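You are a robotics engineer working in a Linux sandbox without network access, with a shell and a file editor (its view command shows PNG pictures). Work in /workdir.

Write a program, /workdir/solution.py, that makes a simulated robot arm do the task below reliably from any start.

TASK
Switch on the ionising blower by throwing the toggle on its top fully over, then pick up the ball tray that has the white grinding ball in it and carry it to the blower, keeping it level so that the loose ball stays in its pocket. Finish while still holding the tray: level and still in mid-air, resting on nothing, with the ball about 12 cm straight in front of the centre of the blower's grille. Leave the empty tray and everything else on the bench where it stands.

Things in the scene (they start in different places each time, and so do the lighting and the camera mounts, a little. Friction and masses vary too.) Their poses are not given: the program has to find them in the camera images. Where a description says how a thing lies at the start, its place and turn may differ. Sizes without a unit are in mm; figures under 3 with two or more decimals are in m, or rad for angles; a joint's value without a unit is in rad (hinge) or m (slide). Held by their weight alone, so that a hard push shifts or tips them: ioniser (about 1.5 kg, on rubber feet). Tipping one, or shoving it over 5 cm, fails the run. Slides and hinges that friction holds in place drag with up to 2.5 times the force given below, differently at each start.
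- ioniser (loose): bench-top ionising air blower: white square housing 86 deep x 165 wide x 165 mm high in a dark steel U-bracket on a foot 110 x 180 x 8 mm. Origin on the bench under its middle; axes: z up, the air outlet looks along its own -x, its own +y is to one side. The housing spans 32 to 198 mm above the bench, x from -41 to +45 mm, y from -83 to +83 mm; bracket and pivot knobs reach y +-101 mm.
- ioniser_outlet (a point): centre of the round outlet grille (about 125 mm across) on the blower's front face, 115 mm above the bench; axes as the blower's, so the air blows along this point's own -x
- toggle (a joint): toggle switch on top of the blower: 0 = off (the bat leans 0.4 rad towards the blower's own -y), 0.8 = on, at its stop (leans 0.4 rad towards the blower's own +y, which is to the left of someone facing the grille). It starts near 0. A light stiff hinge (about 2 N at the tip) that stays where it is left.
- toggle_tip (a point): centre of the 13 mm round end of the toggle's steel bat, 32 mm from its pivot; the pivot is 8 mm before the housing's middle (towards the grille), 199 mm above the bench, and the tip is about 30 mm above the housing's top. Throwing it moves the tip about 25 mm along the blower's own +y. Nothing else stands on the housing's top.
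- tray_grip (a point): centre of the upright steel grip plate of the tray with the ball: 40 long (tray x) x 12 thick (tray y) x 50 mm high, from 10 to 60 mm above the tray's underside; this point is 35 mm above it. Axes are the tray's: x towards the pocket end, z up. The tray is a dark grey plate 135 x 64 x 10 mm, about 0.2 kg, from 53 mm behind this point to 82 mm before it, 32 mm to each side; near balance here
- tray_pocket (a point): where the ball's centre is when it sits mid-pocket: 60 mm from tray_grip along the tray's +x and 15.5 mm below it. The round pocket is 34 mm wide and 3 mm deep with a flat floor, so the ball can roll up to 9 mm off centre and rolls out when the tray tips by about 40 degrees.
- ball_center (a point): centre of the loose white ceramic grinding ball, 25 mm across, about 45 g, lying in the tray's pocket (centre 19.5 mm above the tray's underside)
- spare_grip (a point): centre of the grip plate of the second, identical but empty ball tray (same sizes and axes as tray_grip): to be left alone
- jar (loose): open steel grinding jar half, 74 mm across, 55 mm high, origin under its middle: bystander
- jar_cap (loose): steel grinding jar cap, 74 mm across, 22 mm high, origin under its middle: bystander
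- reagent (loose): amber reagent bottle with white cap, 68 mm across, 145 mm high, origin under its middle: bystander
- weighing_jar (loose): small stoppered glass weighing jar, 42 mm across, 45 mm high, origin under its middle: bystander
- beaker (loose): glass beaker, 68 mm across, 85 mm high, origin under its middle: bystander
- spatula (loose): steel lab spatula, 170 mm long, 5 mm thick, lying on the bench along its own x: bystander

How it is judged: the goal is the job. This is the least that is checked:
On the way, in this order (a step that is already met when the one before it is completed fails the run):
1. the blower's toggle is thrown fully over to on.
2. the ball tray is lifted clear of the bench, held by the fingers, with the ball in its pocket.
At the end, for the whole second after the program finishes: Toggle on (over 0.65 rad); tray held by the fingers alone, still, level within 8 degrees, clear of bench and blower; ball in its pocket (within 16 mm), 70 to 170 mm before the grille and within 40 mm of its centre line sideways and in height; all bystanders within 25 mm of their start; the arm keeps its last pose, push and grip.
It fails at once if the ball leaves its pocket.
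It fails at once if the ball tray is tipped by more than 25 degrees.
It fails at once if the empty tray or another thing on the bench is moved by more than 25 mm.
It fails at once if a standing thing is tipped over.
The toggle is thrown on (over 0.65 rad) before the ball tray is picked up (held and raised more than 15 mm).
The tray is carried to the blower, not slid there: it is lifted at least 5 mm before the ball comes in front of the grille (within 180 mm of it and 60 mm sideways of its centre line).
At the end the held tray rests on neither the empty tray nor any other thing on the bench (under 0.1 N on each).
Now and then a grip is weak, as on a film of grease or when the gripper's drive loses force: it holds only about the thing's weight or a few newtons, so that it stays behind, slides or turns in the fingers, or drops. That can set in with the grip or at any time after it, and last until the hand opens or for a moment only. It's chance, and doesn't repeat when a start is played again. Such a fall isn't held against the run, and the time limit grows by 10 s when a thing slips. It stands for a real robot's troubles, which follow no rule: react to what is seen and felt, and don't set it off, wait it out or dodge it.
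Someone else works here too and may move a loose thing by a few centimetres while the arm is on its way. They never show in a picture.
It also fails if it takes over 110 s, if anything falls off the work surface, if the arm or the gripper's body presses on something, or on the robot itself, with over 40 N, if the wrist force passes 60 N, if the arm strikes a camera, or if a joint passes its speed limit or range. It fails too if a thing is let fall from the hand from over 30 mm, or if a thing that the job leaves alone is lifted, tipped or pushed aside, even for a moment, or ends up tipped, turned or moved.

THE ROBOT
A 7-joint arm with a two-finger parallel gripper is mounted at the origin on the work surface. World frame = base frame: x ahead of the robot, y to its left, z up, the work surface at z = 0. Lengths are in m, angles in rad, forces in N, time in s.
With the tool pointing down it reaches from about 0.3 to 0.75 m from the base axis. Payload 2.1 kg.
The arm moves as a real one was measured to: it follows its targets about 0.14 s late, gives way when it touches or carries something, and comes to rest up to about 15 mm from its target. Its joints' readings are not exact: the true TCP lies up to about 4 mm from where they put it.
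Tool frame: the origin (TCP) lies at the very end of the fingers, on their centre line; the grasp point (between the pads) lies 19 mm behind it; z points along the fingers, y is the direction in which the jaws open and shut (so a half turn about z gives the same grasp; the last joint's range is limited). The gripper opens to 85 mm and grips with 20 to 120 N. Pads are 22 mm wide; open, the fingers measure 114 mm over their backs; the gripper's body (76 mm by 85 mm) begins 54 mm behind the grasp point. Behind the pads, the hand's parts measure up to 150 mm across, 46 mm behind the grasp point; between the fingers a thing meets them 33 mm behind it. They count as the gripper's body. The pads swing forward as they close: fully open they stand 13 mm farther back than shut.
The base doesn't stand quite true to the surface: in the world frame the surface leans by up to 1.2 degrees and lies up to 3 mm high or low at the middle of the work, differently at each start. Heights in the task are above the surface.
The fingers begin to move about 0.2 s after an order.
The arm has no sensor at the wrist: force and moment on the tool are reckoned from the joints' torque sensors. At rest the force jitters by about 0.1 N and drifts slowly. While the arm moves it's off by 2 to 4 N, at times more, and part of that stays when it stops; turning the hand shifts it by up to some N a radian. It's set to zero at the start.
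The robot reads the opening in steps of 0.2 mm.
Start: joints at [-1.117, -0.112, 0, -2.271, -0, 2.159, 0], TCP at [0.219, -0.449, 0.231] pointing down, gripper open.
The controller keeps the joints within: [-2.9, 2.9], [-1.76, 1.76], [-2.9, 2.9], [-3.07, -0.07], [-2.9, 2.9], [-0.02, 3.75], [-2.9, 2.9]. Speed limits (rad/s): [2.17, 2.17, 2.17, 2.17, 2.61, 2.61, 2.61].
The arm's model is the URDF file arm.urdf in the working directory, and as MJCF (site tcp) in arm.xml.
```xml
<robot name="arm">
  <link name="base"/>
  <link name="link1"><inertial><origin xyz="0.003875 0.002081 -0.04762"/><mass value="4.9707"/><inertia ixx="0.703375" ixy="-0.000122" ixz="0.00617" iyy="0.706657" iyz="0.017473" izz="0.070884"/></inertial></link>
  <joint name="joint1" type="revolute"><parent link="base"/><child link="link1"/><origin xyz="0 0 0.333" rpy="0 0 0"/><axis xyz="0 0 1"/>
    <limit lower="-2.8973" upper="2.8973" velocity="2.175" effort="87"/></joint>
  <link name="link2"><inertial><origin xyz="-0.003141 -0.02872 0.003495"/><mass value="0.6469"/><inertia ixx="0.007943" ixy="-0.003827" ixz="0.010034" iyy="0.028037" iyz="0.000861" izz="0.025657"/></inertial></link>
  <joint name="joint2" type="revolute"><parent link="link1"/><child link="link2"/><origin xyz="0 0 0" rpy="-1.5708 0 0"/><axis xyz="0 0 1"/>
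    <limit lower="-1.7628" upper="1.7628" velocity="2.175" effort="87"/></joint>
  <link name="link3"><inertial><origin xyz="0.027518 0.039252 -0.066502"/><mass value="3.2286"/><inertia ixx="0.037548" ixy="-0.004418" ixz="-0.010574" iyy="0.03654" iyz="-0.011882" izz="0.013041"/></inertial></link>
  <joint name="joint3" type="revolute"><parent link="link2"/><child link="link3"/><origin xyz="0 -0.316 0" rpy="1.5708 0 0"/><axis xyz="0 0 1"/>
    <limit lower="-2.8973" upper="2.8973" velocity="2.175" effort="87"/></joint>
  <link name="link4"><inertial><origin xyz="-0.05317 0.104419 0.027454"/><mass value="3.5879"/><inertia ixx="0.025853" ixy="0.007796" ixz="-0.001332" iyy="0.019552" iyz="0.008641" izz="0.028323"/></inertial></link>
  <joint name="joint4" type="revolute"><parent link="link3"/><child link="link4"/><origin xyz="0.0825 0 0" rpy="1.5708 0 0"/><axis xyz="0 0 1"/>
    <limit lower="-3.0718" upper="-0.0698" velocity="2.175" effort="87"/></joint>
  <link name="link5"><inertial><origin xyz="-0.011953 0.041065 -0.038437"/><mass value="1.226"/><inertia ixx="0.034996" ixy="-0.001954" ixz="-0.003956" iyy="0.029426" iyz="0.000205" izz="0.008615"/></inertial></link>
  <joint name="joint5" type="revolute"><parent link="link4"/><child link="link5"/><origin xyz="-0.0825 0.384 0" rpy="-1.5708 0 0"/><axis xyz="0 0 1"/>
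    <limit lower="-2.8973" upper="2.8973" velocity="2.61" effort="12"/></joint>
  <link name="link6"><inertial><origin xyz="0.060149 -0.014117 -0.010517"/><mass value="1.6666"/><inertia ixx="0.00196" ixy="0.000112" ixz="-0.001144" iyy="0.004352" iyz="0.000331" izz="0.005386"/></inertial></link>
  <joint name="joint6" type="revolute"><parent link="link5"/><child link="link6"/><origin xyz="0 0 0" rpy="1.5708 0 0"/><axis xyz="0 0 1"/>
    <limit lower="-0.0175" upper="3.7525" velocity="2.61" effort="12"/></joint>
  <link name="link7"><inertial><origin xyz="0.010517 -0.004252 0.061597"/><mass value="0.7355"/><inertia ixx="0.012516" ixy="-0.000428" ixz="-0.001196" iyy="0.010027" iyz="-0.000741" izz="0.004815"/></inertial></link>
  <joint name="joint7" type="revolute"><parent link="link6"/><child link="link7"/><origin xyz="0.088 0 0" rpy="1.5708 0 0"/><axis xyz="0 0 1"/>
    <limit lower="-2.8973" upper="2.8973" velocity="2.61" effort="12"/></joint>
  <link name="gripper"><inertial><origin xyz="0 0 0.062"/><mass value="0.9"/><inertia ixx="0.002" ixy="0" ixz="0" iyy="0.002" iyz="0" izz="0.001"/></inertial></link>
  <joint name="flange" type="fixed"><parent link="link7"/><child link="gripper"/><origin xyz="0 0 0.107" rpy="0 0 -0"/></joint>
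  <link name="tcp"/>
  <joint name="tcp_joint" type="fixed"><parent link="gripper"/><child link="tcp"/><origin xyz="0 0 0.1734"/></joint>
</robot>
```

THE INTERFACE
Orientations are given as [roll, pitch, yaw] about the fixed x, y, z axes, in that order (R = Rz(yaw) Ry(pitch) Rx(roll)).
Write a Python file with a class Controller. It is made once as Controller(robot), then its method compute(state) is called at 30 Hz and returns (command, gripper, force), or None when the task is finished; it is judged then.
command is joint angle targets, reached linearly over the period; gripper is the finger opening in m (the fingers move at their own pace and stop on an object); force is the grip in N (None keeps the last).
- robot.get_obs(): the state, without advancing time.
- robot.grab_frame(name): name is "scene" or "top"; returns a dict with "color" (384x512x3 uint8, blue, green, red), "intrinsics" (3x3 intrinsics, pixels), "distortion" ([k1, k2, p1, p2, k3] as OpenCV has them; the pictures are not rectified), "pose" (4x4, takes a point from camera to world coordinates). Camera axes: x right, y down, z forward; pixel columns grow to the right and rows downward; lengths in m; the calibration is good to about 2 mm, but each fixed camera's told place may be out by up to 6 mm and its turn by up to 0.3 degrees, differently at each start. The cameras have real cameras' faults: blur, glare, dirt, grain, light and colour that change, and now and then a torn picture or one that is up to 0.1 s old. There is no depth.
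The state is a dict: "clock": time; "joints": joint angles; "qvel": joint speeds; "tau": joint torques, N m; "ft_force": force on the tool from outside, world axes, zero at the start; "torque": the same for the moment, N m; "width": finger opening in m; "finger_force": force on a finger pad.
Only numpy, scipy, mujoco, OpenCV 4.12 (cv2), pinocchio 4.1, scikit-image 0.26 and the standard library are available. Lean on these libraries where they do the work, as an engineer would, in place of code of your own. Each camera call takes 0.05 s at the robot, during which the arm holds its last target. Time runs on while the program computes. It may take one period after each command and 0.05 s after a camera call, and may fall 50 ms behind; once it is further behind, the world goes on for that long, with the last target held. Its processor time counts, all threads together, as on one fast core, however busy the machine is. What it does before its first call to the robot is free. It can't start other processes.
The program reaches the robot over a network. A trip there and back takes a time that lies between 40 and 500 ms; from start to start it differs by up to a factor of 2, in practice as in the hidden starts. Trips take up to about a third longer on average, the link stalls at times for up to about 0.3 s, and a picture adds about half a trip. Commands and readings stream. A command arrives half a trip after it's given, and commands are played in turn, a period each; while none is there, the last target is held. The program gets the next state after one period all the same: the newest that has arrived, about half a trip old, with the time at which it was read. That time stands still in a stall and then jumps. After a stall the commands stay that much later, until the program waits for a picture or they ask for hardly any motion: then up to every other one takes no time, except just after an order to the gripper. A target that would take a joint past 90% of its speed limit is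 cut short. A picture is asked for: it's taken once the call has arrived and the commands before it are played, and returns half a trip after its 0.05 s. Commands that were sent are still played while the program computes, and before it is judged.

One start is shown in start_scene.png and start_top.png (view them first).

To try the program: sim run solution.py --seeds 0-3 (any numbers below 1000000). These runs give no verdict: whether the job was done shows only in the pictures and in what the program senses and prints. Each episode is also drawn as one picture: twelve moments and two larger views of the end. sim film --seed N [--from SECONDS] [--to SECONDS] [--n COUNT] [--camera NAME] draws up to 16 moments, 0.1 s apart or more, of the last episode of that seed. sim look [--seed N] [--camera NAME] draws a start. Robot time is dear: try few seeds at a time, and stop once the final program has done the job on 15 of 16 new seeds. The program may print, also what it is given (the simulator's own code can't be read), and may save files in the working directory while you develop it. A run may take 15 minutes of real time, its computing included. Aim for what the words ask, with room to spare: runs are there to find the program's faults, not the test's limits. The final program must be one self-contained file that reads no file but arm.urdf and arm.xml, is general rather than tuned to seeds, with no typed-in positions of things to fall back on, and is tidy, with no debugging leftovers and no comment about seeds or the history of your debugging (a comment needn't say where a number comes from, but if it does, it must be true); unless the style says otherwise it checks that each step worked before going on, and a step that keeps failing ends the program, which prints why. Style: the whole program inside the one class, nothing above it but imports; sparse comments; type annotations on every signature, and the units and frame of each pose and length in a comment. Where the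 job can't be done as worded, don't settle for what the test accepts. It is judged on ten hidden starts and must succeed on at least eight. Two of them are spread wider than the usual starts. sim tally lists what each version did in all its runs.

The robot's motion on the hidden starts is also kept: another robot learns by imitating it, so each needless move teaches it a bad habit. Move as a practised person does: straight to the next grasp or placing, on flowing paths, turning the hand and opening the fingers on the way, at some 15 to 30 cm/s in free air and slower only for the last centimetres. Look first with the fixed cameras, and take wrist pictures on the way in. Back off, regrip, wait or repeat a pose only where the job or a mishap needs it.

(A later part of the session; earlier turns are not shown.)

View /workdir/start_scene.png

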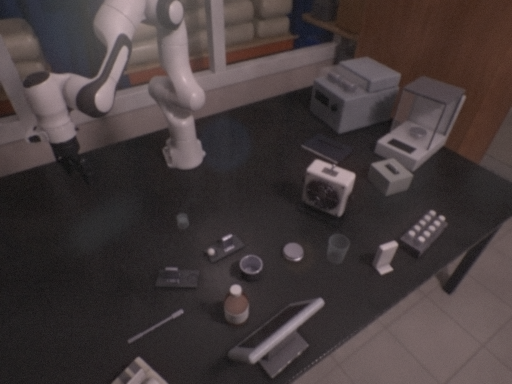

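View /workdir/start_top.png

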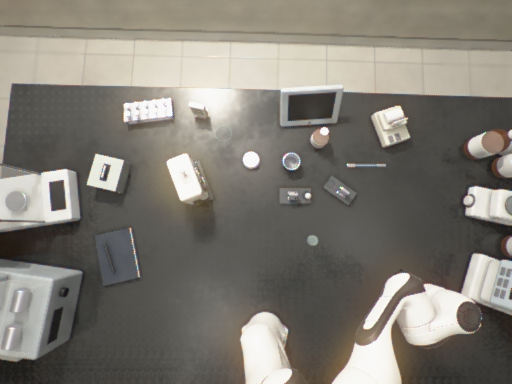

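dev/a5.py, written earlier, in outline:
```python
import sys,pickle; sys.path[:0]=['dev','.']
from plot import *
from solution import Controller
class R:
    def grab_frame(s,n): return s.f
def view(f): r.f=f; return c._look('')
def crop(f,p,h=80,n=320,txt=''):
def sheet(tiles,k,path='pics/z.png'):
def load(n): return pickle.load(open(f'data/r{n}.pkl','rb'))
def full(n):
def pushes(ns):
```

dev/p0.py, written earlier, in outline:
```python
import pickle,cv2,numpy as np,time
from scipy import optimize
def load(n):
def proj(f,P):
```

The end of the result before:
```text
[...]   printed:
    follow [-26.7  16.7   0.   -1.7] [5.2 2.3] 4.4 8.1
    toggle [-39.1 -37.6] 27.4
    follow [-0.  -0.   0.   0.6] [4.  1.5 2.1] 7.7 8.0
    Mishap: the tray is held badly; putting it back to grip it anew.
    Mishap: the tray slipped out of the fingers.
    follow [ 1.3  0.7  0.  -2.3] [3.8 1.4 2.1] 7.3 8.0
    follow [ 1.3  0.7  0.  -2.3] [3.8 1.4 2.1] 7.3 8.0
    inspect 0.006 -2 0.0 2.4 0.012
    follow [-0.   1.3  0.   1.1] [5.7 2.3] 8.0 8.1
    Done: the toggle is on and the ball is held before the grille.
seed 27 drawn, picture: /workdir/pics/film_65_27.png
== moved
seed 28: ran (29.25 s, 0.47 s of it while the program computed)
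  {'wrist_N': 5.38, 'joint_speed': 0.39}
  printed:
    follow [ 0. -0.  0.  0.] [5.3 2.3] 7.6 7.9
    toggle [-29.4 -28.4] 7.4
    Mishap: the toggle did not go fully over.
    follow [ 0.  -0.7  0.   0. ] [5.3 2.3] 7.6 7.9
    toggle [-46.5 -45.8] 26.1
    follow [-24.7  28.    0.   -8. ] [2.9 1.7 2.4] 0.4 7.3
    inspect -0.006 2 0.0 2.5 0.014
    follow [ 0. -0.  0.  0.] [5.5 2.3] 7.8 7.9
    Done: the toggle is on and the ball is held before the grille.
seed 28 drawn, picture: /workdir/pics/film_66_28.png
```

```bash
cd /workdir; python -c "
import sys; sys.path.insert(0,'dev')
from a5 import *
full(26)
L,pics,th,fin=load(26); G=[i for i,l in enumerate(L) if l['finger_force']>20][0]
for l in L[G+40:G+125:2]: print(l['ph'],'%.2f'%l['clock'],l['p']*1e3,fk(l['joints'])*1e3,round(l['width']*1e3,1),round(l['finger_force'],1),l['ft_force'])
"; sim film --seed 26 --from 16 --to 23 --n 8
```

View /workdir/pics/film_64_26.png

```text
del.pre.car 14.29 [ 477.9   80.9  129.8 1012.5    0. ] [430.4  -2.6 114. ] 11.3 58.3 [-0.   0.9 -3.1]
del.pre.car 14.36 [ 485.6   93.2  127.8 1020.4    0. ] [431.6  -0.  124.4] 11.3 58.3 [-1.2 -0.  -2.6]
del.pre.car 14.42 [ 492.9  104.8  125.1 1027.8    0. ] [433.4   4.  130.8] 11.3 58.3 [-1.4 -0.3 -1.6]
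del.pre.car 14.48 [ 499.4  115.2  122.2 1034.5    0. ] [436.6  10.8 135. ] 11.3 58.3 [-1.4 -0.8 -2.5]
del.pre.car 14.56 [ 504.9  123.9  119.6 1040.1    0. ] [441.1  21.2 137.7] 11.3 58.3 [-2.1 -1.  -2.8]
del.pre.car 14.62 [ 509.4  131.   117.3 1044.7    0. ] [446.1  32.4 139. ] 11.3 58.3 [-0.2 -0.4 -3. ]
del.pre.car 14.69 [ 512.8  136.4  115.5 1048.1    0. ] [452.2  44.9 139.3] 11.3 58.3 [-0.6  0.1 -2.9]
del.pre.car 14.76 [ 515.1  140.   114.2 1050.5    0. ] [459.  58. 139.] 11.3 58.3 [-0.7  0.8 -2.6]
del.pre.car 14.82 [ 516.4  142.2  113.5 1051.8    0. ] [466.5  71.2 138.1] 11.3 58.3 [-0.3  0.1 -2.6]
del.pre.car 14.88 [ 517.   143.1  113.2 1052.4    0. ] [472.3  81.  136.9] 11.3 58.3 [-0.9 -0.  -3. ]
del.pre.car 14.94 [ 517.2  143.4  113.1 1052.6   -0. ] [480.   93.5 134.7] 11.3 58.3 [-0.6 -0.4 -2.6]
del.pre.pau 15.01 [ 517.2  143.4  113.1 1052.6   -0. ] [487.5 105.  131.7] 11.3 58.3 [-0.1  0.5 -2.9]
del.pre.pau 15.08 [ 517.2  143.4  113.1 1052.6   -0. ] [495.2 116.6 127.7] 11.3 58.3 [-0.5  0.1 -3.2]
del.pre.pau 15.15 [ 517.2  143.4  113.1 1052.6   -0. ] [501.2 125.5 124. ] 15.3 0.0 [-1.3  0.8 -1.4]
del.pre.pau 15.23 [ 517.2  143.4  113.1 1052.6   -0. ] [508.1 134.8 120.7] 15.9 0.0 [ 0.5  2.4 -1.2]
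see.mov 16.04 [ 517.2  143.3  113.6 1052.6   -0. ] [520.  144.1 116.8] 0.0 0.0 [-1.4  1.8 -1. ]
see.mov 16.07 [ 517.1  143.3  115.5 1052.4   -0. ] [520.  144.1 116.8] 0.0 0.0 [-1.4  1.8 -1. ]
see.mov 16.12 [ 517.   142.9  120.1 1051.6   -0. ] [520.  144.  116.8] 0.0 0.0 [-1.4  1.8 -1. ]
see.mov 16.25 [ 516.5  141.7  127.7 1048.8   -0. ] [520.  144.  116.8] 0.0 0.0 [-1.3  1.8 -1. ]
see.mov 16.30 [ 515.2  138.7  138.  1042.    -0. ] [520.  144.  116.8] 0.0 0.0 [-1.3  1.8 -1.1]
see.mov 16.37 [ 512.7  132.8  150.3 1028.6   -0. ] [520.  144.  116.8] 0.0 0.0 [-1.2  1.9 -1.1]
see.mov 16.40 [ 508.7  123.3  163.4 1007.    -0. ] [520.  144.  116.8] 0.0 0.0 [-1.1  1.9 -1. ]
see.mov 16.44 [503.4 110.6 175.9 978.2  -0. ] [519.8 143.9 116.7] 0.0 0.0 [-1.   2.  -0.9]
see.mov 16.51 [497.2  96.  186.8 944.9  -0. ] [519.4 143.8 116.5] 0.0 0.0 [-1.1  1.7 -1. ]
see.mov 16.62 [490.6  80.3 195.8 909.3  -0. ] [518.7 143.3 117.4] 13.3 0.0 [-1.2  2.  -1.8]
see.mov 16.69 [483.8  63.9 203.4 872.1  -0. ] [518.4 142.5 120.6] 23.3 0.0 [-1.2  2.6 -2.3]
see.mov 16.74 [476.7  47.2 210.  834.1  -0. ] [518.1 141.2 124.9] 30.7 0.0 [-1.1  2.  -2.4]
see.mov 16.81 [469.5  30.1 215.6 795.4  -0. ] [517.2 138.  133.2] 40.8 0.0 [-1.8  2.  -2.4]
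see.mov 16.90 [462.3  12.9 220.5 756.2  -0. ] [515.5 130.1 148.8] 49.9 0.0 [-0.7  1.6 -1.6]
see.mov 16.97 [455.   -4.5 224.7 716.7  -0. ] [513.4 120.4 162.2] 49.9 0.0 [-0.3  2.  -0.9]
see.mov 17.03 [447.6 -22.  228.4 677.   -0. ] [510.  107.3 175.8] 49.9 0.0 [0.6 1.9 0.5]
see.mov 17.12 [440.2 -39.5 231.7 637.1  -0. ] [503.6  87.3 191.3] 49.9 0.0 [ 0.2  1.4 -0.7]
see.mov 17.18 [432.8 -57.2 234.6 597.1  -0. ] [496.9  69.7 201.7] 49.9 0.0 [-0.7  0.3 -0.6]
see.mov 17.25 [425.4 -74.8 237.1 556.9  -0. ] [489.3  51.2 210.1] 49.9 0.0 [-0.4  1.9 -0.5]
see.mov 17.30 [418.  -92.5 239.3 516.7  -0. ] [483.2  37.2 215.2] 49.9 0.0 [-0.3  0.6 -0.8]
see.mov 17.37 [ 410.5 -110.3  241.3  476.4   -0. ] [474.8  18.9 220.7] 49.9 0.0 [ 0.5  1.2 -0.8]
see.mov 17.43 [ 403.  -128.   243.   436.1   -0. ] [466.3   1.  225.1] 49.9 0.0 [-0.4  0.7 -1.1]
see.mov 17.50 [ 395.6 -145.8  244.4  395.8   -0. ] [458.  -16.6 228.6] 49.9 0.0 [-0.2  1.1 -0.8]
see.mov 17.57 [ 388.1 -163.6  245.7  355.4   -0. ] [449.8 -34.  231.7] 49.9 0.0 [-0.4  1.9 -1.5]
see.mov 17.63 [ 380.6 -181.4  246.7  314.9   -0. ] [441.7 -51.4 234.4] 49.9 0.0 [-0.4  1.3 -1.7]
see.mov 17.71 [ 373.1 -199.2  247.6  274.5   -0. ] [432.7 -71.1 237.1] 49.9 0.0 [-1.   1.2 -0.5]
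see.mov 17.75 [ 365.6 -217.   248.4  234.    -0. ] [427.7 -82.1 238.5] 49.9 0.0 [-0.5  0.6 -0.2]
see.mov 17.82 [ 358.1 -234.8  249.   193.6   -0. ] [419.7 -99.7 240.6] 49.9 0.0 [ 0.8  0.9 -1.9]
picture: /workdir/pics/part_3_26.png
```

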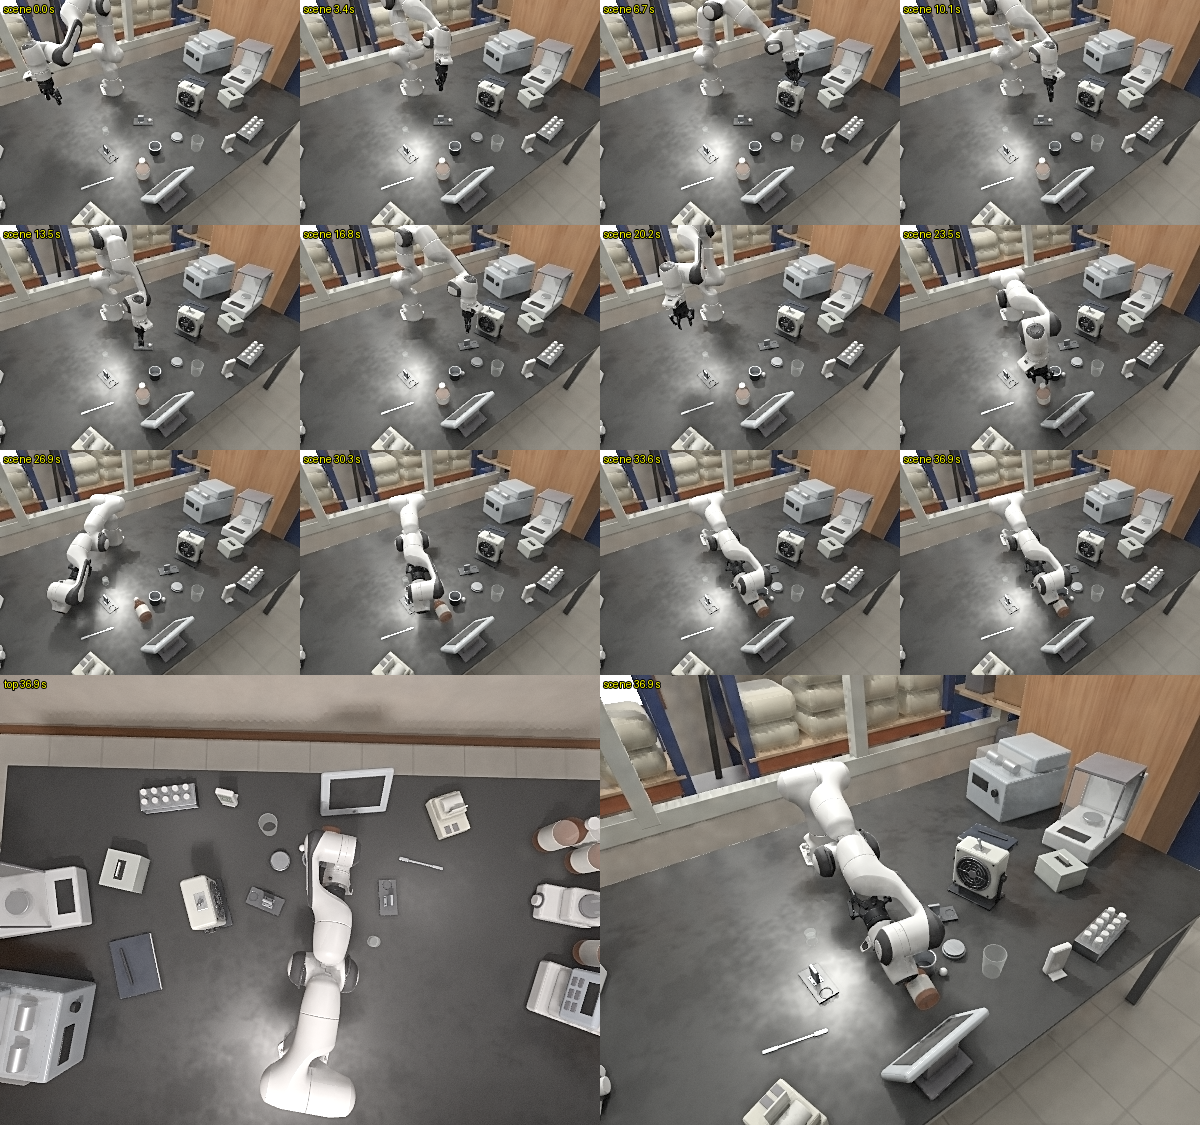

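```bash
cd /workdir; python -c "
import sys; sys.path.insert(0,'dev')
from a5 import *
import p0
def parts(top,sc):
    o=[]
    for g in c._tray_guesses(top):
        a,p=c._fit(top,c._tray_edges,g,.012,.16); b,q=c._fit(sc,c._tray_edges,a,.028,.08); o.append(np.r_[p,q,p+q,(p+q).sum()+p[2]+q[2],a[:2]])
    return sorted(o,key=lambda r:-r[9])
A=[parts(*[view(F[k][i]) for k in('top','scene')]) for n in range(30) for F in [p0.load(n)] for i in (0,1)]
print('true min',np.min([a[0] for a in A],0)); 
Fs=np.array([b for a in A for b in a[1:]]); print(Fs[np.argsort(-Fs[:,9])[:14]])
L,pics,th,fin=load(26)
for i,p in enumerate(pics):
    if p[1]=='top': print(np.array(parts(view(p[3]),view(pics[i+1][3]))))
pushes(range(24,29)); ends([24,25,27,28])
a=[cv2.imread('pics/'+x+'.png') for x in 'pz']; cv2.imwrite('pics/z.png',np.vstack(a))
full(24)"
```

View /workdir/pics/z.png

View /workdir/pics/e.png

```text
true min [ 1.9  0.9  1.5  0.6  0.9  0.3  4.3  2.8  2.9 15.   0.4 -0.4]
[[ 3.5  0.5  1.8  3.7  0.9  1.5  7.2  1.4  3.3 15.2  0.5 -0. ]
 [ 3.4  0.4  1.8  3.7  0.9  1.5  7.2  1.3  3.3 15.1  0.5 -0. ]
 [ 3.   0.4  1.8  4.3  1.6  0.6  7.3  2.   2.4 14.   0.7 -0.2]
 [ 3.   0.5  1.7  4.1  1.6  0.7  7.1  2.   2.4 14.   0.7 -0.2]
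 [ 2.9  1.7  1.8  2.9  0.9  0.6  5.8  2.6  2.4 13.2  0.5 -0. ]
 [ 3.5  0.5  1.9  3.6  1.3  0.2  7.   1.9  2.1 13.1  0.7 -0.2]
 [ 3.5  0.5  1.9  3.6  1.3  0.2  7.1  1.8  2.1 13.1  0.7 -0.2]
 [ 3.2  1.6  1.8  2.6  0.6  0.7  5.7  2.2  2.5 12.9  0.7  0. ]
 [ 1.4  2.4  2.3  0.5  0.   2.   1.9  2.4  4.3 12.8  0.7 -0.4]
 [ 3.1  2.1  2.   2.1  0.6  0.5  5.2  2.7  2.5 12.8  0.5  0. ]
 [ 3.2  2.1  2.   2.   0.6  0.5  5.2  2.6  2.5 12.8  0.5  0. ]
 [ 3.1  1.8  2.   1.9  0.6  0.7  5.   2.4  2.7 12.7  0.5  0. ]
 [ 3.1  1.9  1.8  2.1  0.7  0.6  5.2  2.6  2.5 12.7  0.5  0. ]
 [ 3.4  0.4  1.9  2.8  1.3  0.4  6.2  1.7  2.3 12.6  0.7 -0.2]]
[[ 4.7  2.2  2.8  2.3  1.4  1.7  7.   3.6  4.4 19.5  0.4 -0. ]
 [ 3.1  2.1  2.   2.1  0.6  0.5  5.2  2.7  2.5 12.8  0.5  0. ]
 [ 2.7  1.6  1.7  0.6  0.1  0.1  3.2  1.7  1.8  8.5  0.2 -0.5]]
[[ 2.1  1.5  2.   2.  -0.   1.7  4.1  1.4  3.7 12.9  0.8 -0.2]
 [ 3.2  0.   2.   2.3  0.2  0.3  5.4  0.3  2.3 10.2  0.5  0.2]
 [ 3.3  0.8  1.9  0.4  0.1  0.2  3.7  0.9  2.1  8.7  0.3 -0.5]]
[[ 3.9  0.2  1.4  1.6 -0.3  1.5  5.5 -0.1  2.9 11.2  0.7 -0.2]
 [ 3.1  0.   2.   2.2  0.3  0.4  5.4  0.3  2.3 10.3  0.5  0.2]
 [ 2.3  0.5  2.   1.5  0.1  0.4  3.8  0.6  2.4  9.2  0.2 -0.3]]
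```

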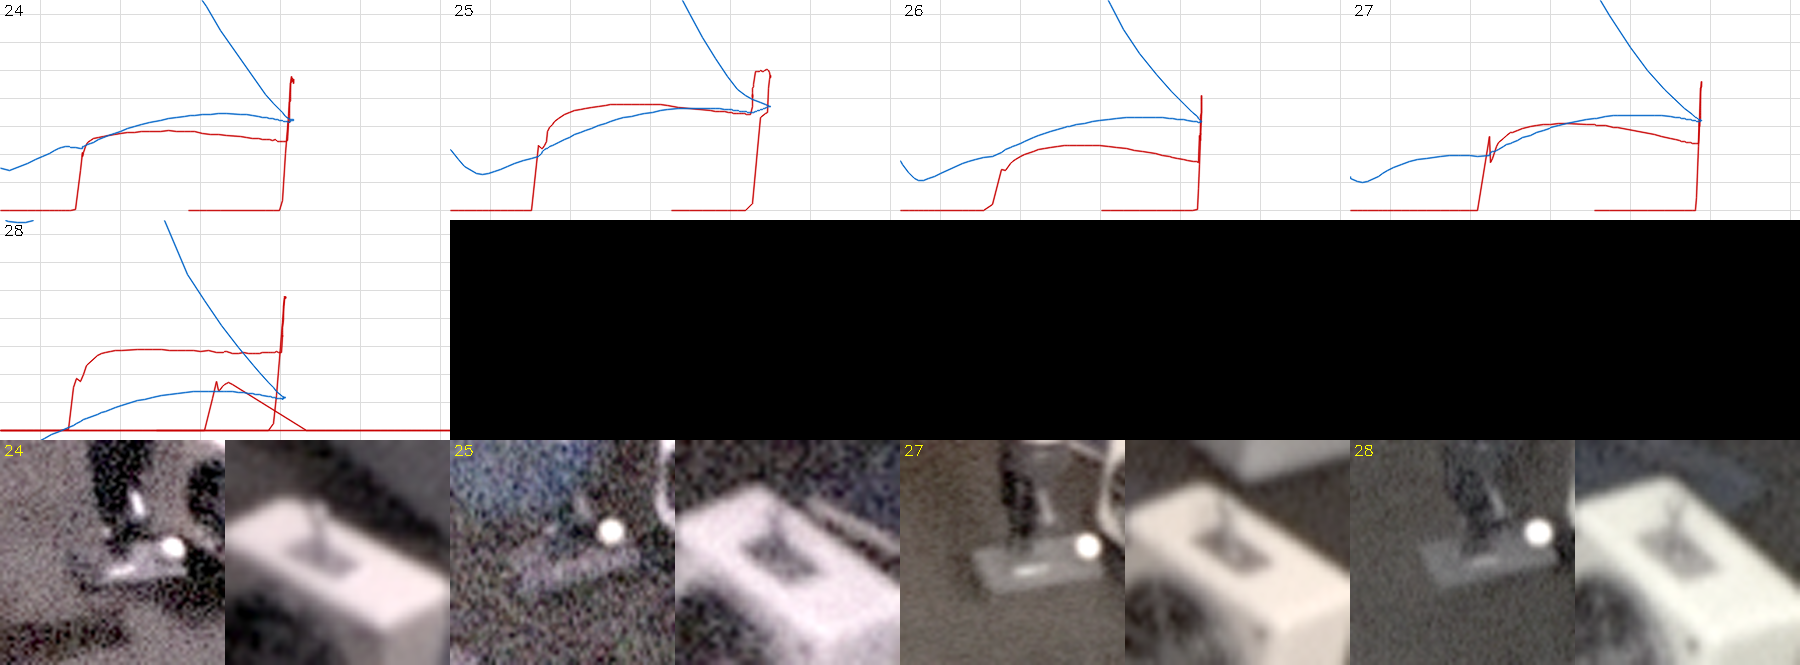

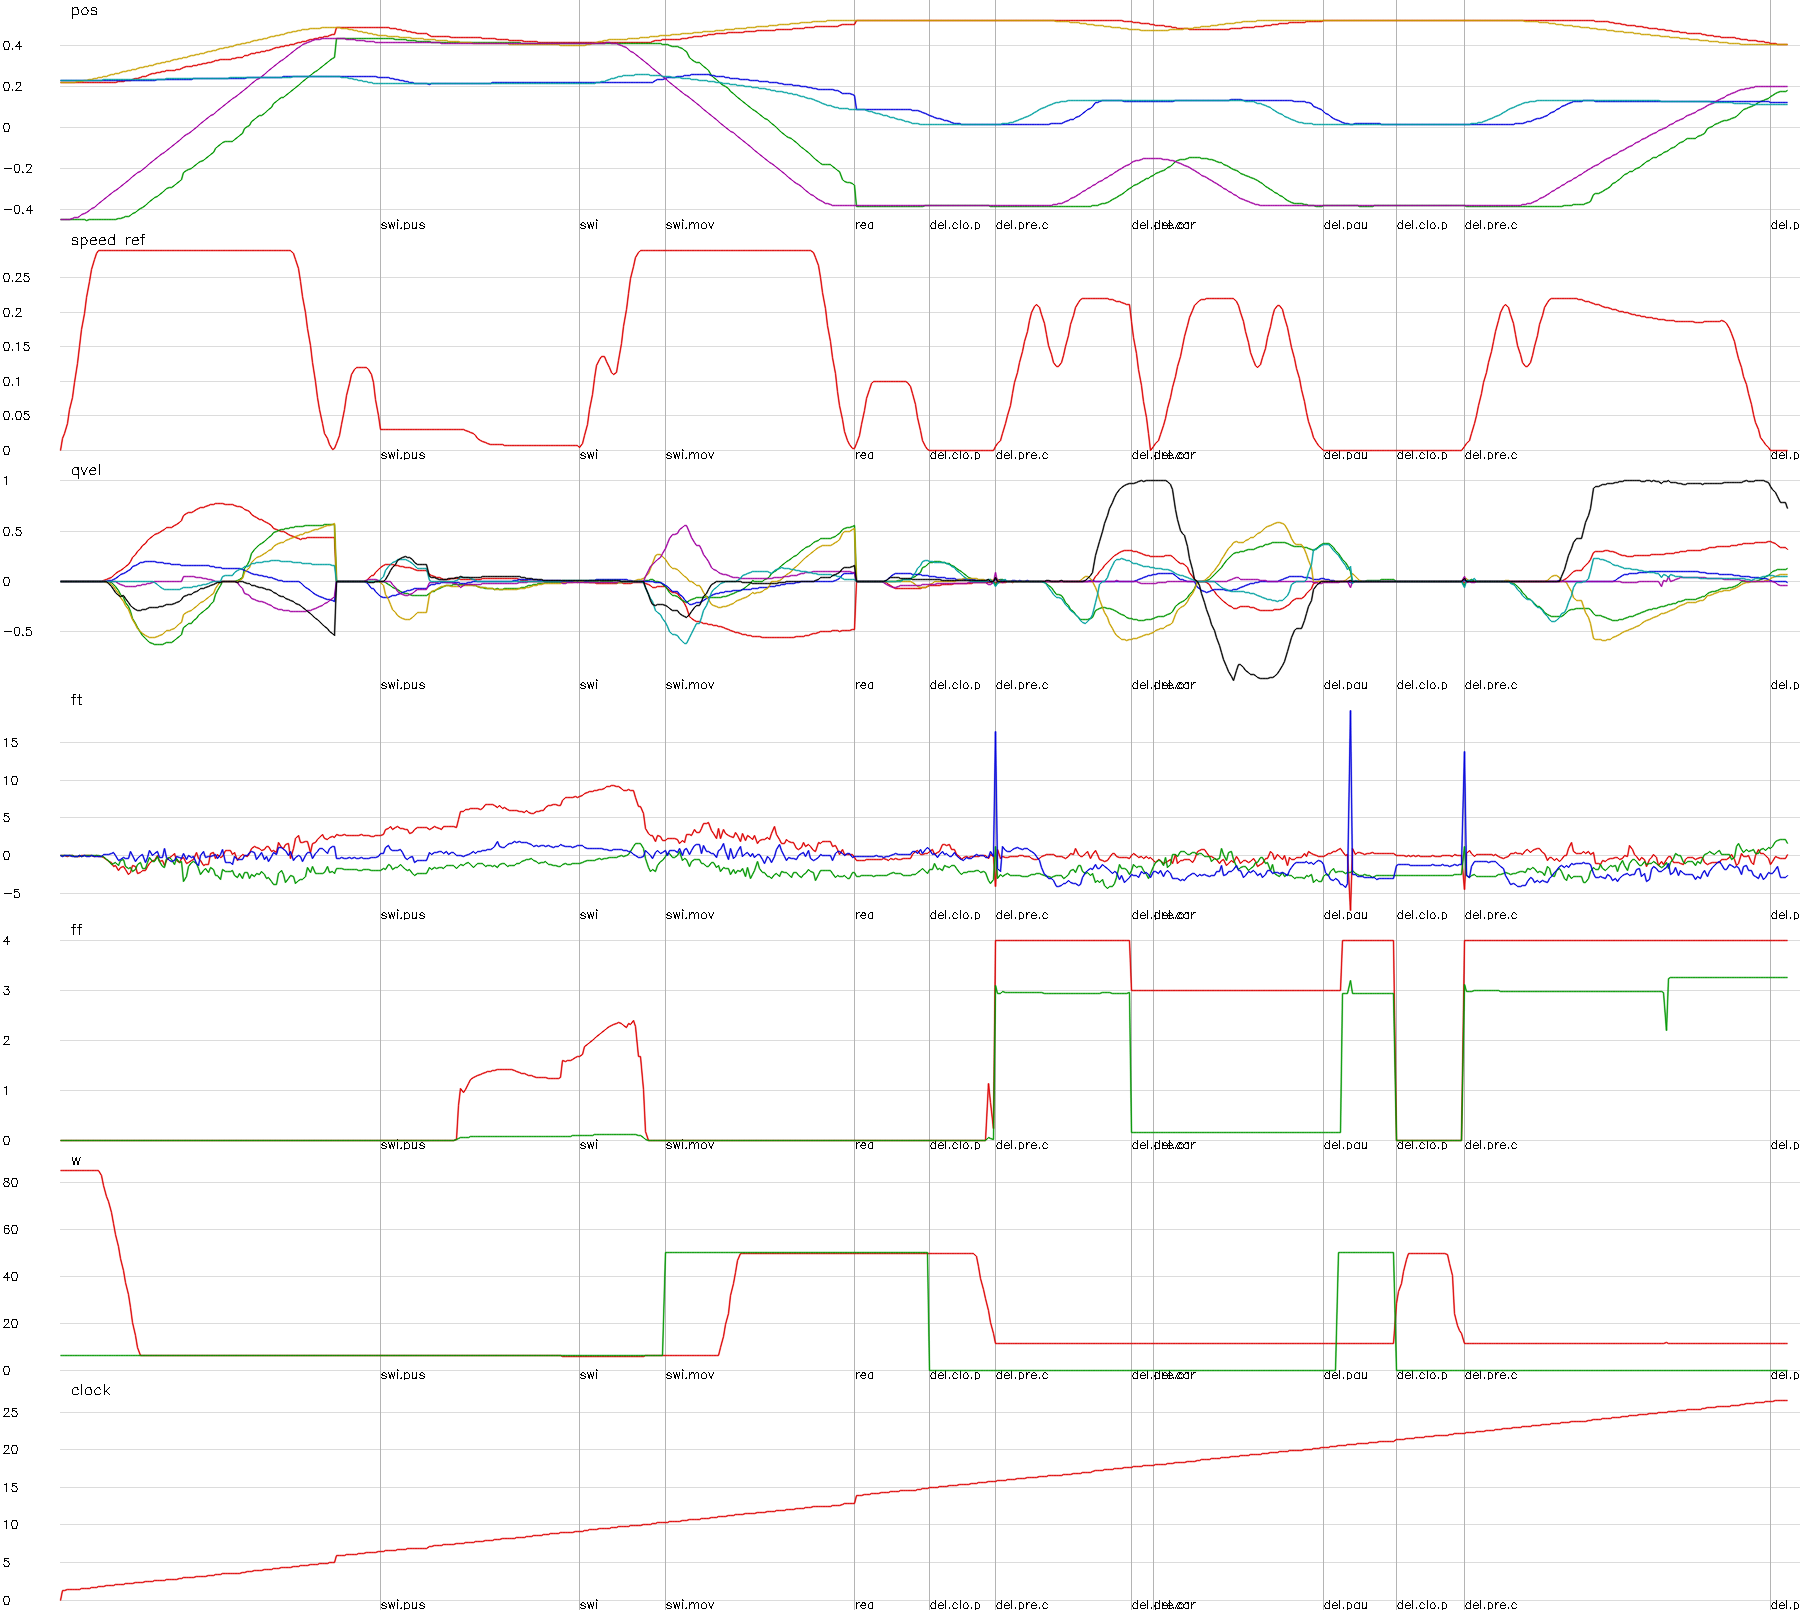

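```bash
cd /workdir; python -c "
import sys; sys.path.insert(0,'dev')
from a5 import *
L,pics,th,fin=load(24)
I=[i for i,l in enumerate(L) if l['clock']>23 and l['finger_force']<55][0]
for l in L[I-6:I+8]: print('%.2f'%l['clock'],fk(l['joints'])*1e3,round(l['width']*1e3,1),round(l['finger_force'],1),l['ft_force'],l['torque']*10,l['qvel']*10)
for n in range(4,29):
  L=load(n)[0]; F=np.array([l['finger_force'] for l in L if l['ph'].startswith(('del.pre','pre'))][8:]); print(n,F.min().round(1),F.max().round(1),end=' | ')
im=cv2.imread('pics/film_62_24.png'); a=im[675:,600:]; b=cv2.imread('pics/film_65_27.png')[675:,600:]
cv2.imwrite('pics/z.png',np.hstack([cv2.resize(x[130:260,270:400],None,fx=6,fy=6,interpolation=cv2.INTER_CUBIC) for x in (a,b)]))
"; sim tally
```

View /workdir/pics/z.png

```text
24.85 [ 483.7 -151.2  130.2] 11.3 59.2 [-0.3 -1.1 -1.8] [-0.6  0.   1.4] [ 2.6 -2.7  1.  -3.6  0.   0.9  9.9]
24.88 [ 482.5 -146.   130.2] 11.3 59.2 [ 0.1 -0.7 -1.4] [-0.1  0.5  0.6] [ 2.6 -2.7  1.  -3.5 -0.   0.8 10. ]
24.89 [ 481.8 -142.7  130.2] 11.3 59.2 [-0.2 -1.1 -1.7] [-0.3  0.4  1.2] [ 2.7 -2.7  1.  -3.5  0.   0.8  9.9]
24.93 [ 480.2 -135.9  130.2] 11.3 59.2 [-1.3 -1.3 -2.1] [-0.7  0.5  2.6] [ 2.7 -2.6  1.  -3.4  0.   0.8  9.9]
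24.96 [ 478.7 -129.2  130.2] 11.3 59.3 [-0.7 -1.6 -2.2] [-2.7  0.7  0.9] [ 2.7 -2.5  1.  -3.2 -0.5  0.4  9.7]
24.99 [ 477.1 -122.5  130.2] 11.3 58.9 [-1.2 -1.5 -1.9] [-1.8  0.6  2.7] [ 2.7 -2.5  1.  -3.2  0.1  0.7 10. ]
25.02 [ 475.5 -115.9  130.2] 11.6 43.7 [-0.5 -0.9 -1.6] [0.  0.5 1.3] [ 2.7 -2.4  1.  -3.1  0.   0.6 10. ]
25.06 [ 474.1 -109.3  130.2] 11.1 64.7 [-0.1 -1.7 -1.1] [-1.2  0.5  2.6] [ 2.8 -2.3  1.  -2.9  0.5  0.4 10. ]
25.09 [ 472.6 -102.8  130.2] 11.1 64.8 [-0.2 -0.9 -2.5] [-0.4 -0.2  1.1] [ 2.8 -2.3  1.  -2.9 -0.   0.7  9.9]
25.12 [471.1 -96.3 130.2] 11.1 64.8 [-0.9 -0.4 -2.3] [-0.9 -0.1  1.8] [ 2.8 -2.2  1.  -2.8  0.1  0.5  9.9]
25.16 [469.6 -89.8 130.2] 11.1 64.8 [-0.9  0.3 -1.6] [0.3 0.5 1. ] [ 2.9 -2.1  1.  -2.7  0.2  0.5  9.8]
25.22 [467.  -78.4 130.3] 11.1 64.8 [-0.9  0.  -2.6] [-0.9 -0.2  1. ] [ 2.9 -2.   1.  -2.5  0.3  0.5  9.8]
25.25 [465.5 -71.9 130.3] 11.1 64.8 [-1.  0. -2.] [-0.2  0.3  1.2] [ 2.9 -2.   1.  -2.4  0.4  0.4  9.7]
25.28 [464.  -65.4 130.3] 11.1 64.8 [-1.2 -0.9 -2.4] [-0.9  0.1  2.2] [ 3.  -1.9  1.  -2.3  0.4  0.4  9.7]
4 79.1 79.5 | 5 78.5 79.0 | 6 77.7 78.2 | 7 77.7 78.4 | 8 79.3 79.8 | 9 77.7 78.2 | 10 78.5 78.9 | 11 78.0 78.6 | 12 78.5 78.9 | 13 77.8 78.2 | 14 46.9 59.5 | 15 59.8 60.1 | 16 59.4 59.9 | 17 58.6 59.3 | 18 60.0 60.3 | 19 60.0 60.5 | 20 59.9 60.4 | 21 59.1 59.5 | 22 58.8 59.2 | 23 58.9 59.2 | 24 3.0 64.8 | 25 3.0 58.7 | 26 0.0 58.7 | 27 0.0 59.3 | 28 60.6 61.2 | versions 1-3: 32 runs
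version 4, dev/exp2.py: 2 runs, on seeds 4-5; peak wrist force 6 N, highest fall 0 mm, largest shift of a thing to be left alone 0 mm
version 5, dev/logged.py: 4 runs, on seeds 0-3; peak wrist force 9 N, highest fall 0 mm, largest shift of a thing to be left alone 0 mm
version 6, dev/logged.py: 10 runs, on seeds 4-13; peak wrist force 9 N, highest fall 0 mm, largest shift of a thing to be left alone 0 mm
version 7, dev/logged.py: 10 runs, on seeds 14-23; peak wrist force 6 N, highest fall 0 mm, largest shift of a thing to be left alone 0 mm
version 8, dev/t.py: 1 runs, on seeds 17; peak wrist force 5 N, highest fall 0 mm, largest shift of a thing to be left alone 0 mm
version 9, dev/t.py: 1 runs, on seeds 17; peak wrist force 5 N, highest fall 0 mm, largest shift of a thing to be left alone 0 mm
version 10, dev/t.py: 1 runs, on seeds 17; peak wrist force 5 N, highest fall 0 mm, largest shift of a thing to be left alone 0 mm
version 11, dev/t.py: 1 runs, on seeds 24; peak wrist force 12 N, highest fall 2 mm, largest shift of a thing to be left alone 0 mm
version 12, dev/t.py: 1 runs, on seeds 25; peak wrist force 8 N, highest fall 0 mm, largest shift of a thing to be left alone 0 mm
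version 13, dev/t.py: 1 runs, on seeds 26; peak wrist force 48 N, highest fall 76 mm, largest shift of a thing to be left alone 223 mm
version 14, dev/t.py: 1 runs, on seeds 27; peak wrist force 5 N, highest fall 0 mm, largest shift of a thing to be left alone 0 mm
version 15, dev/t.py: 1 runs, on seeds 28; peak wrist force 5 N, highest fall 0 mm, largest shift of a thing to be left alone 0 mm
The program as it stands hasn't run.
```

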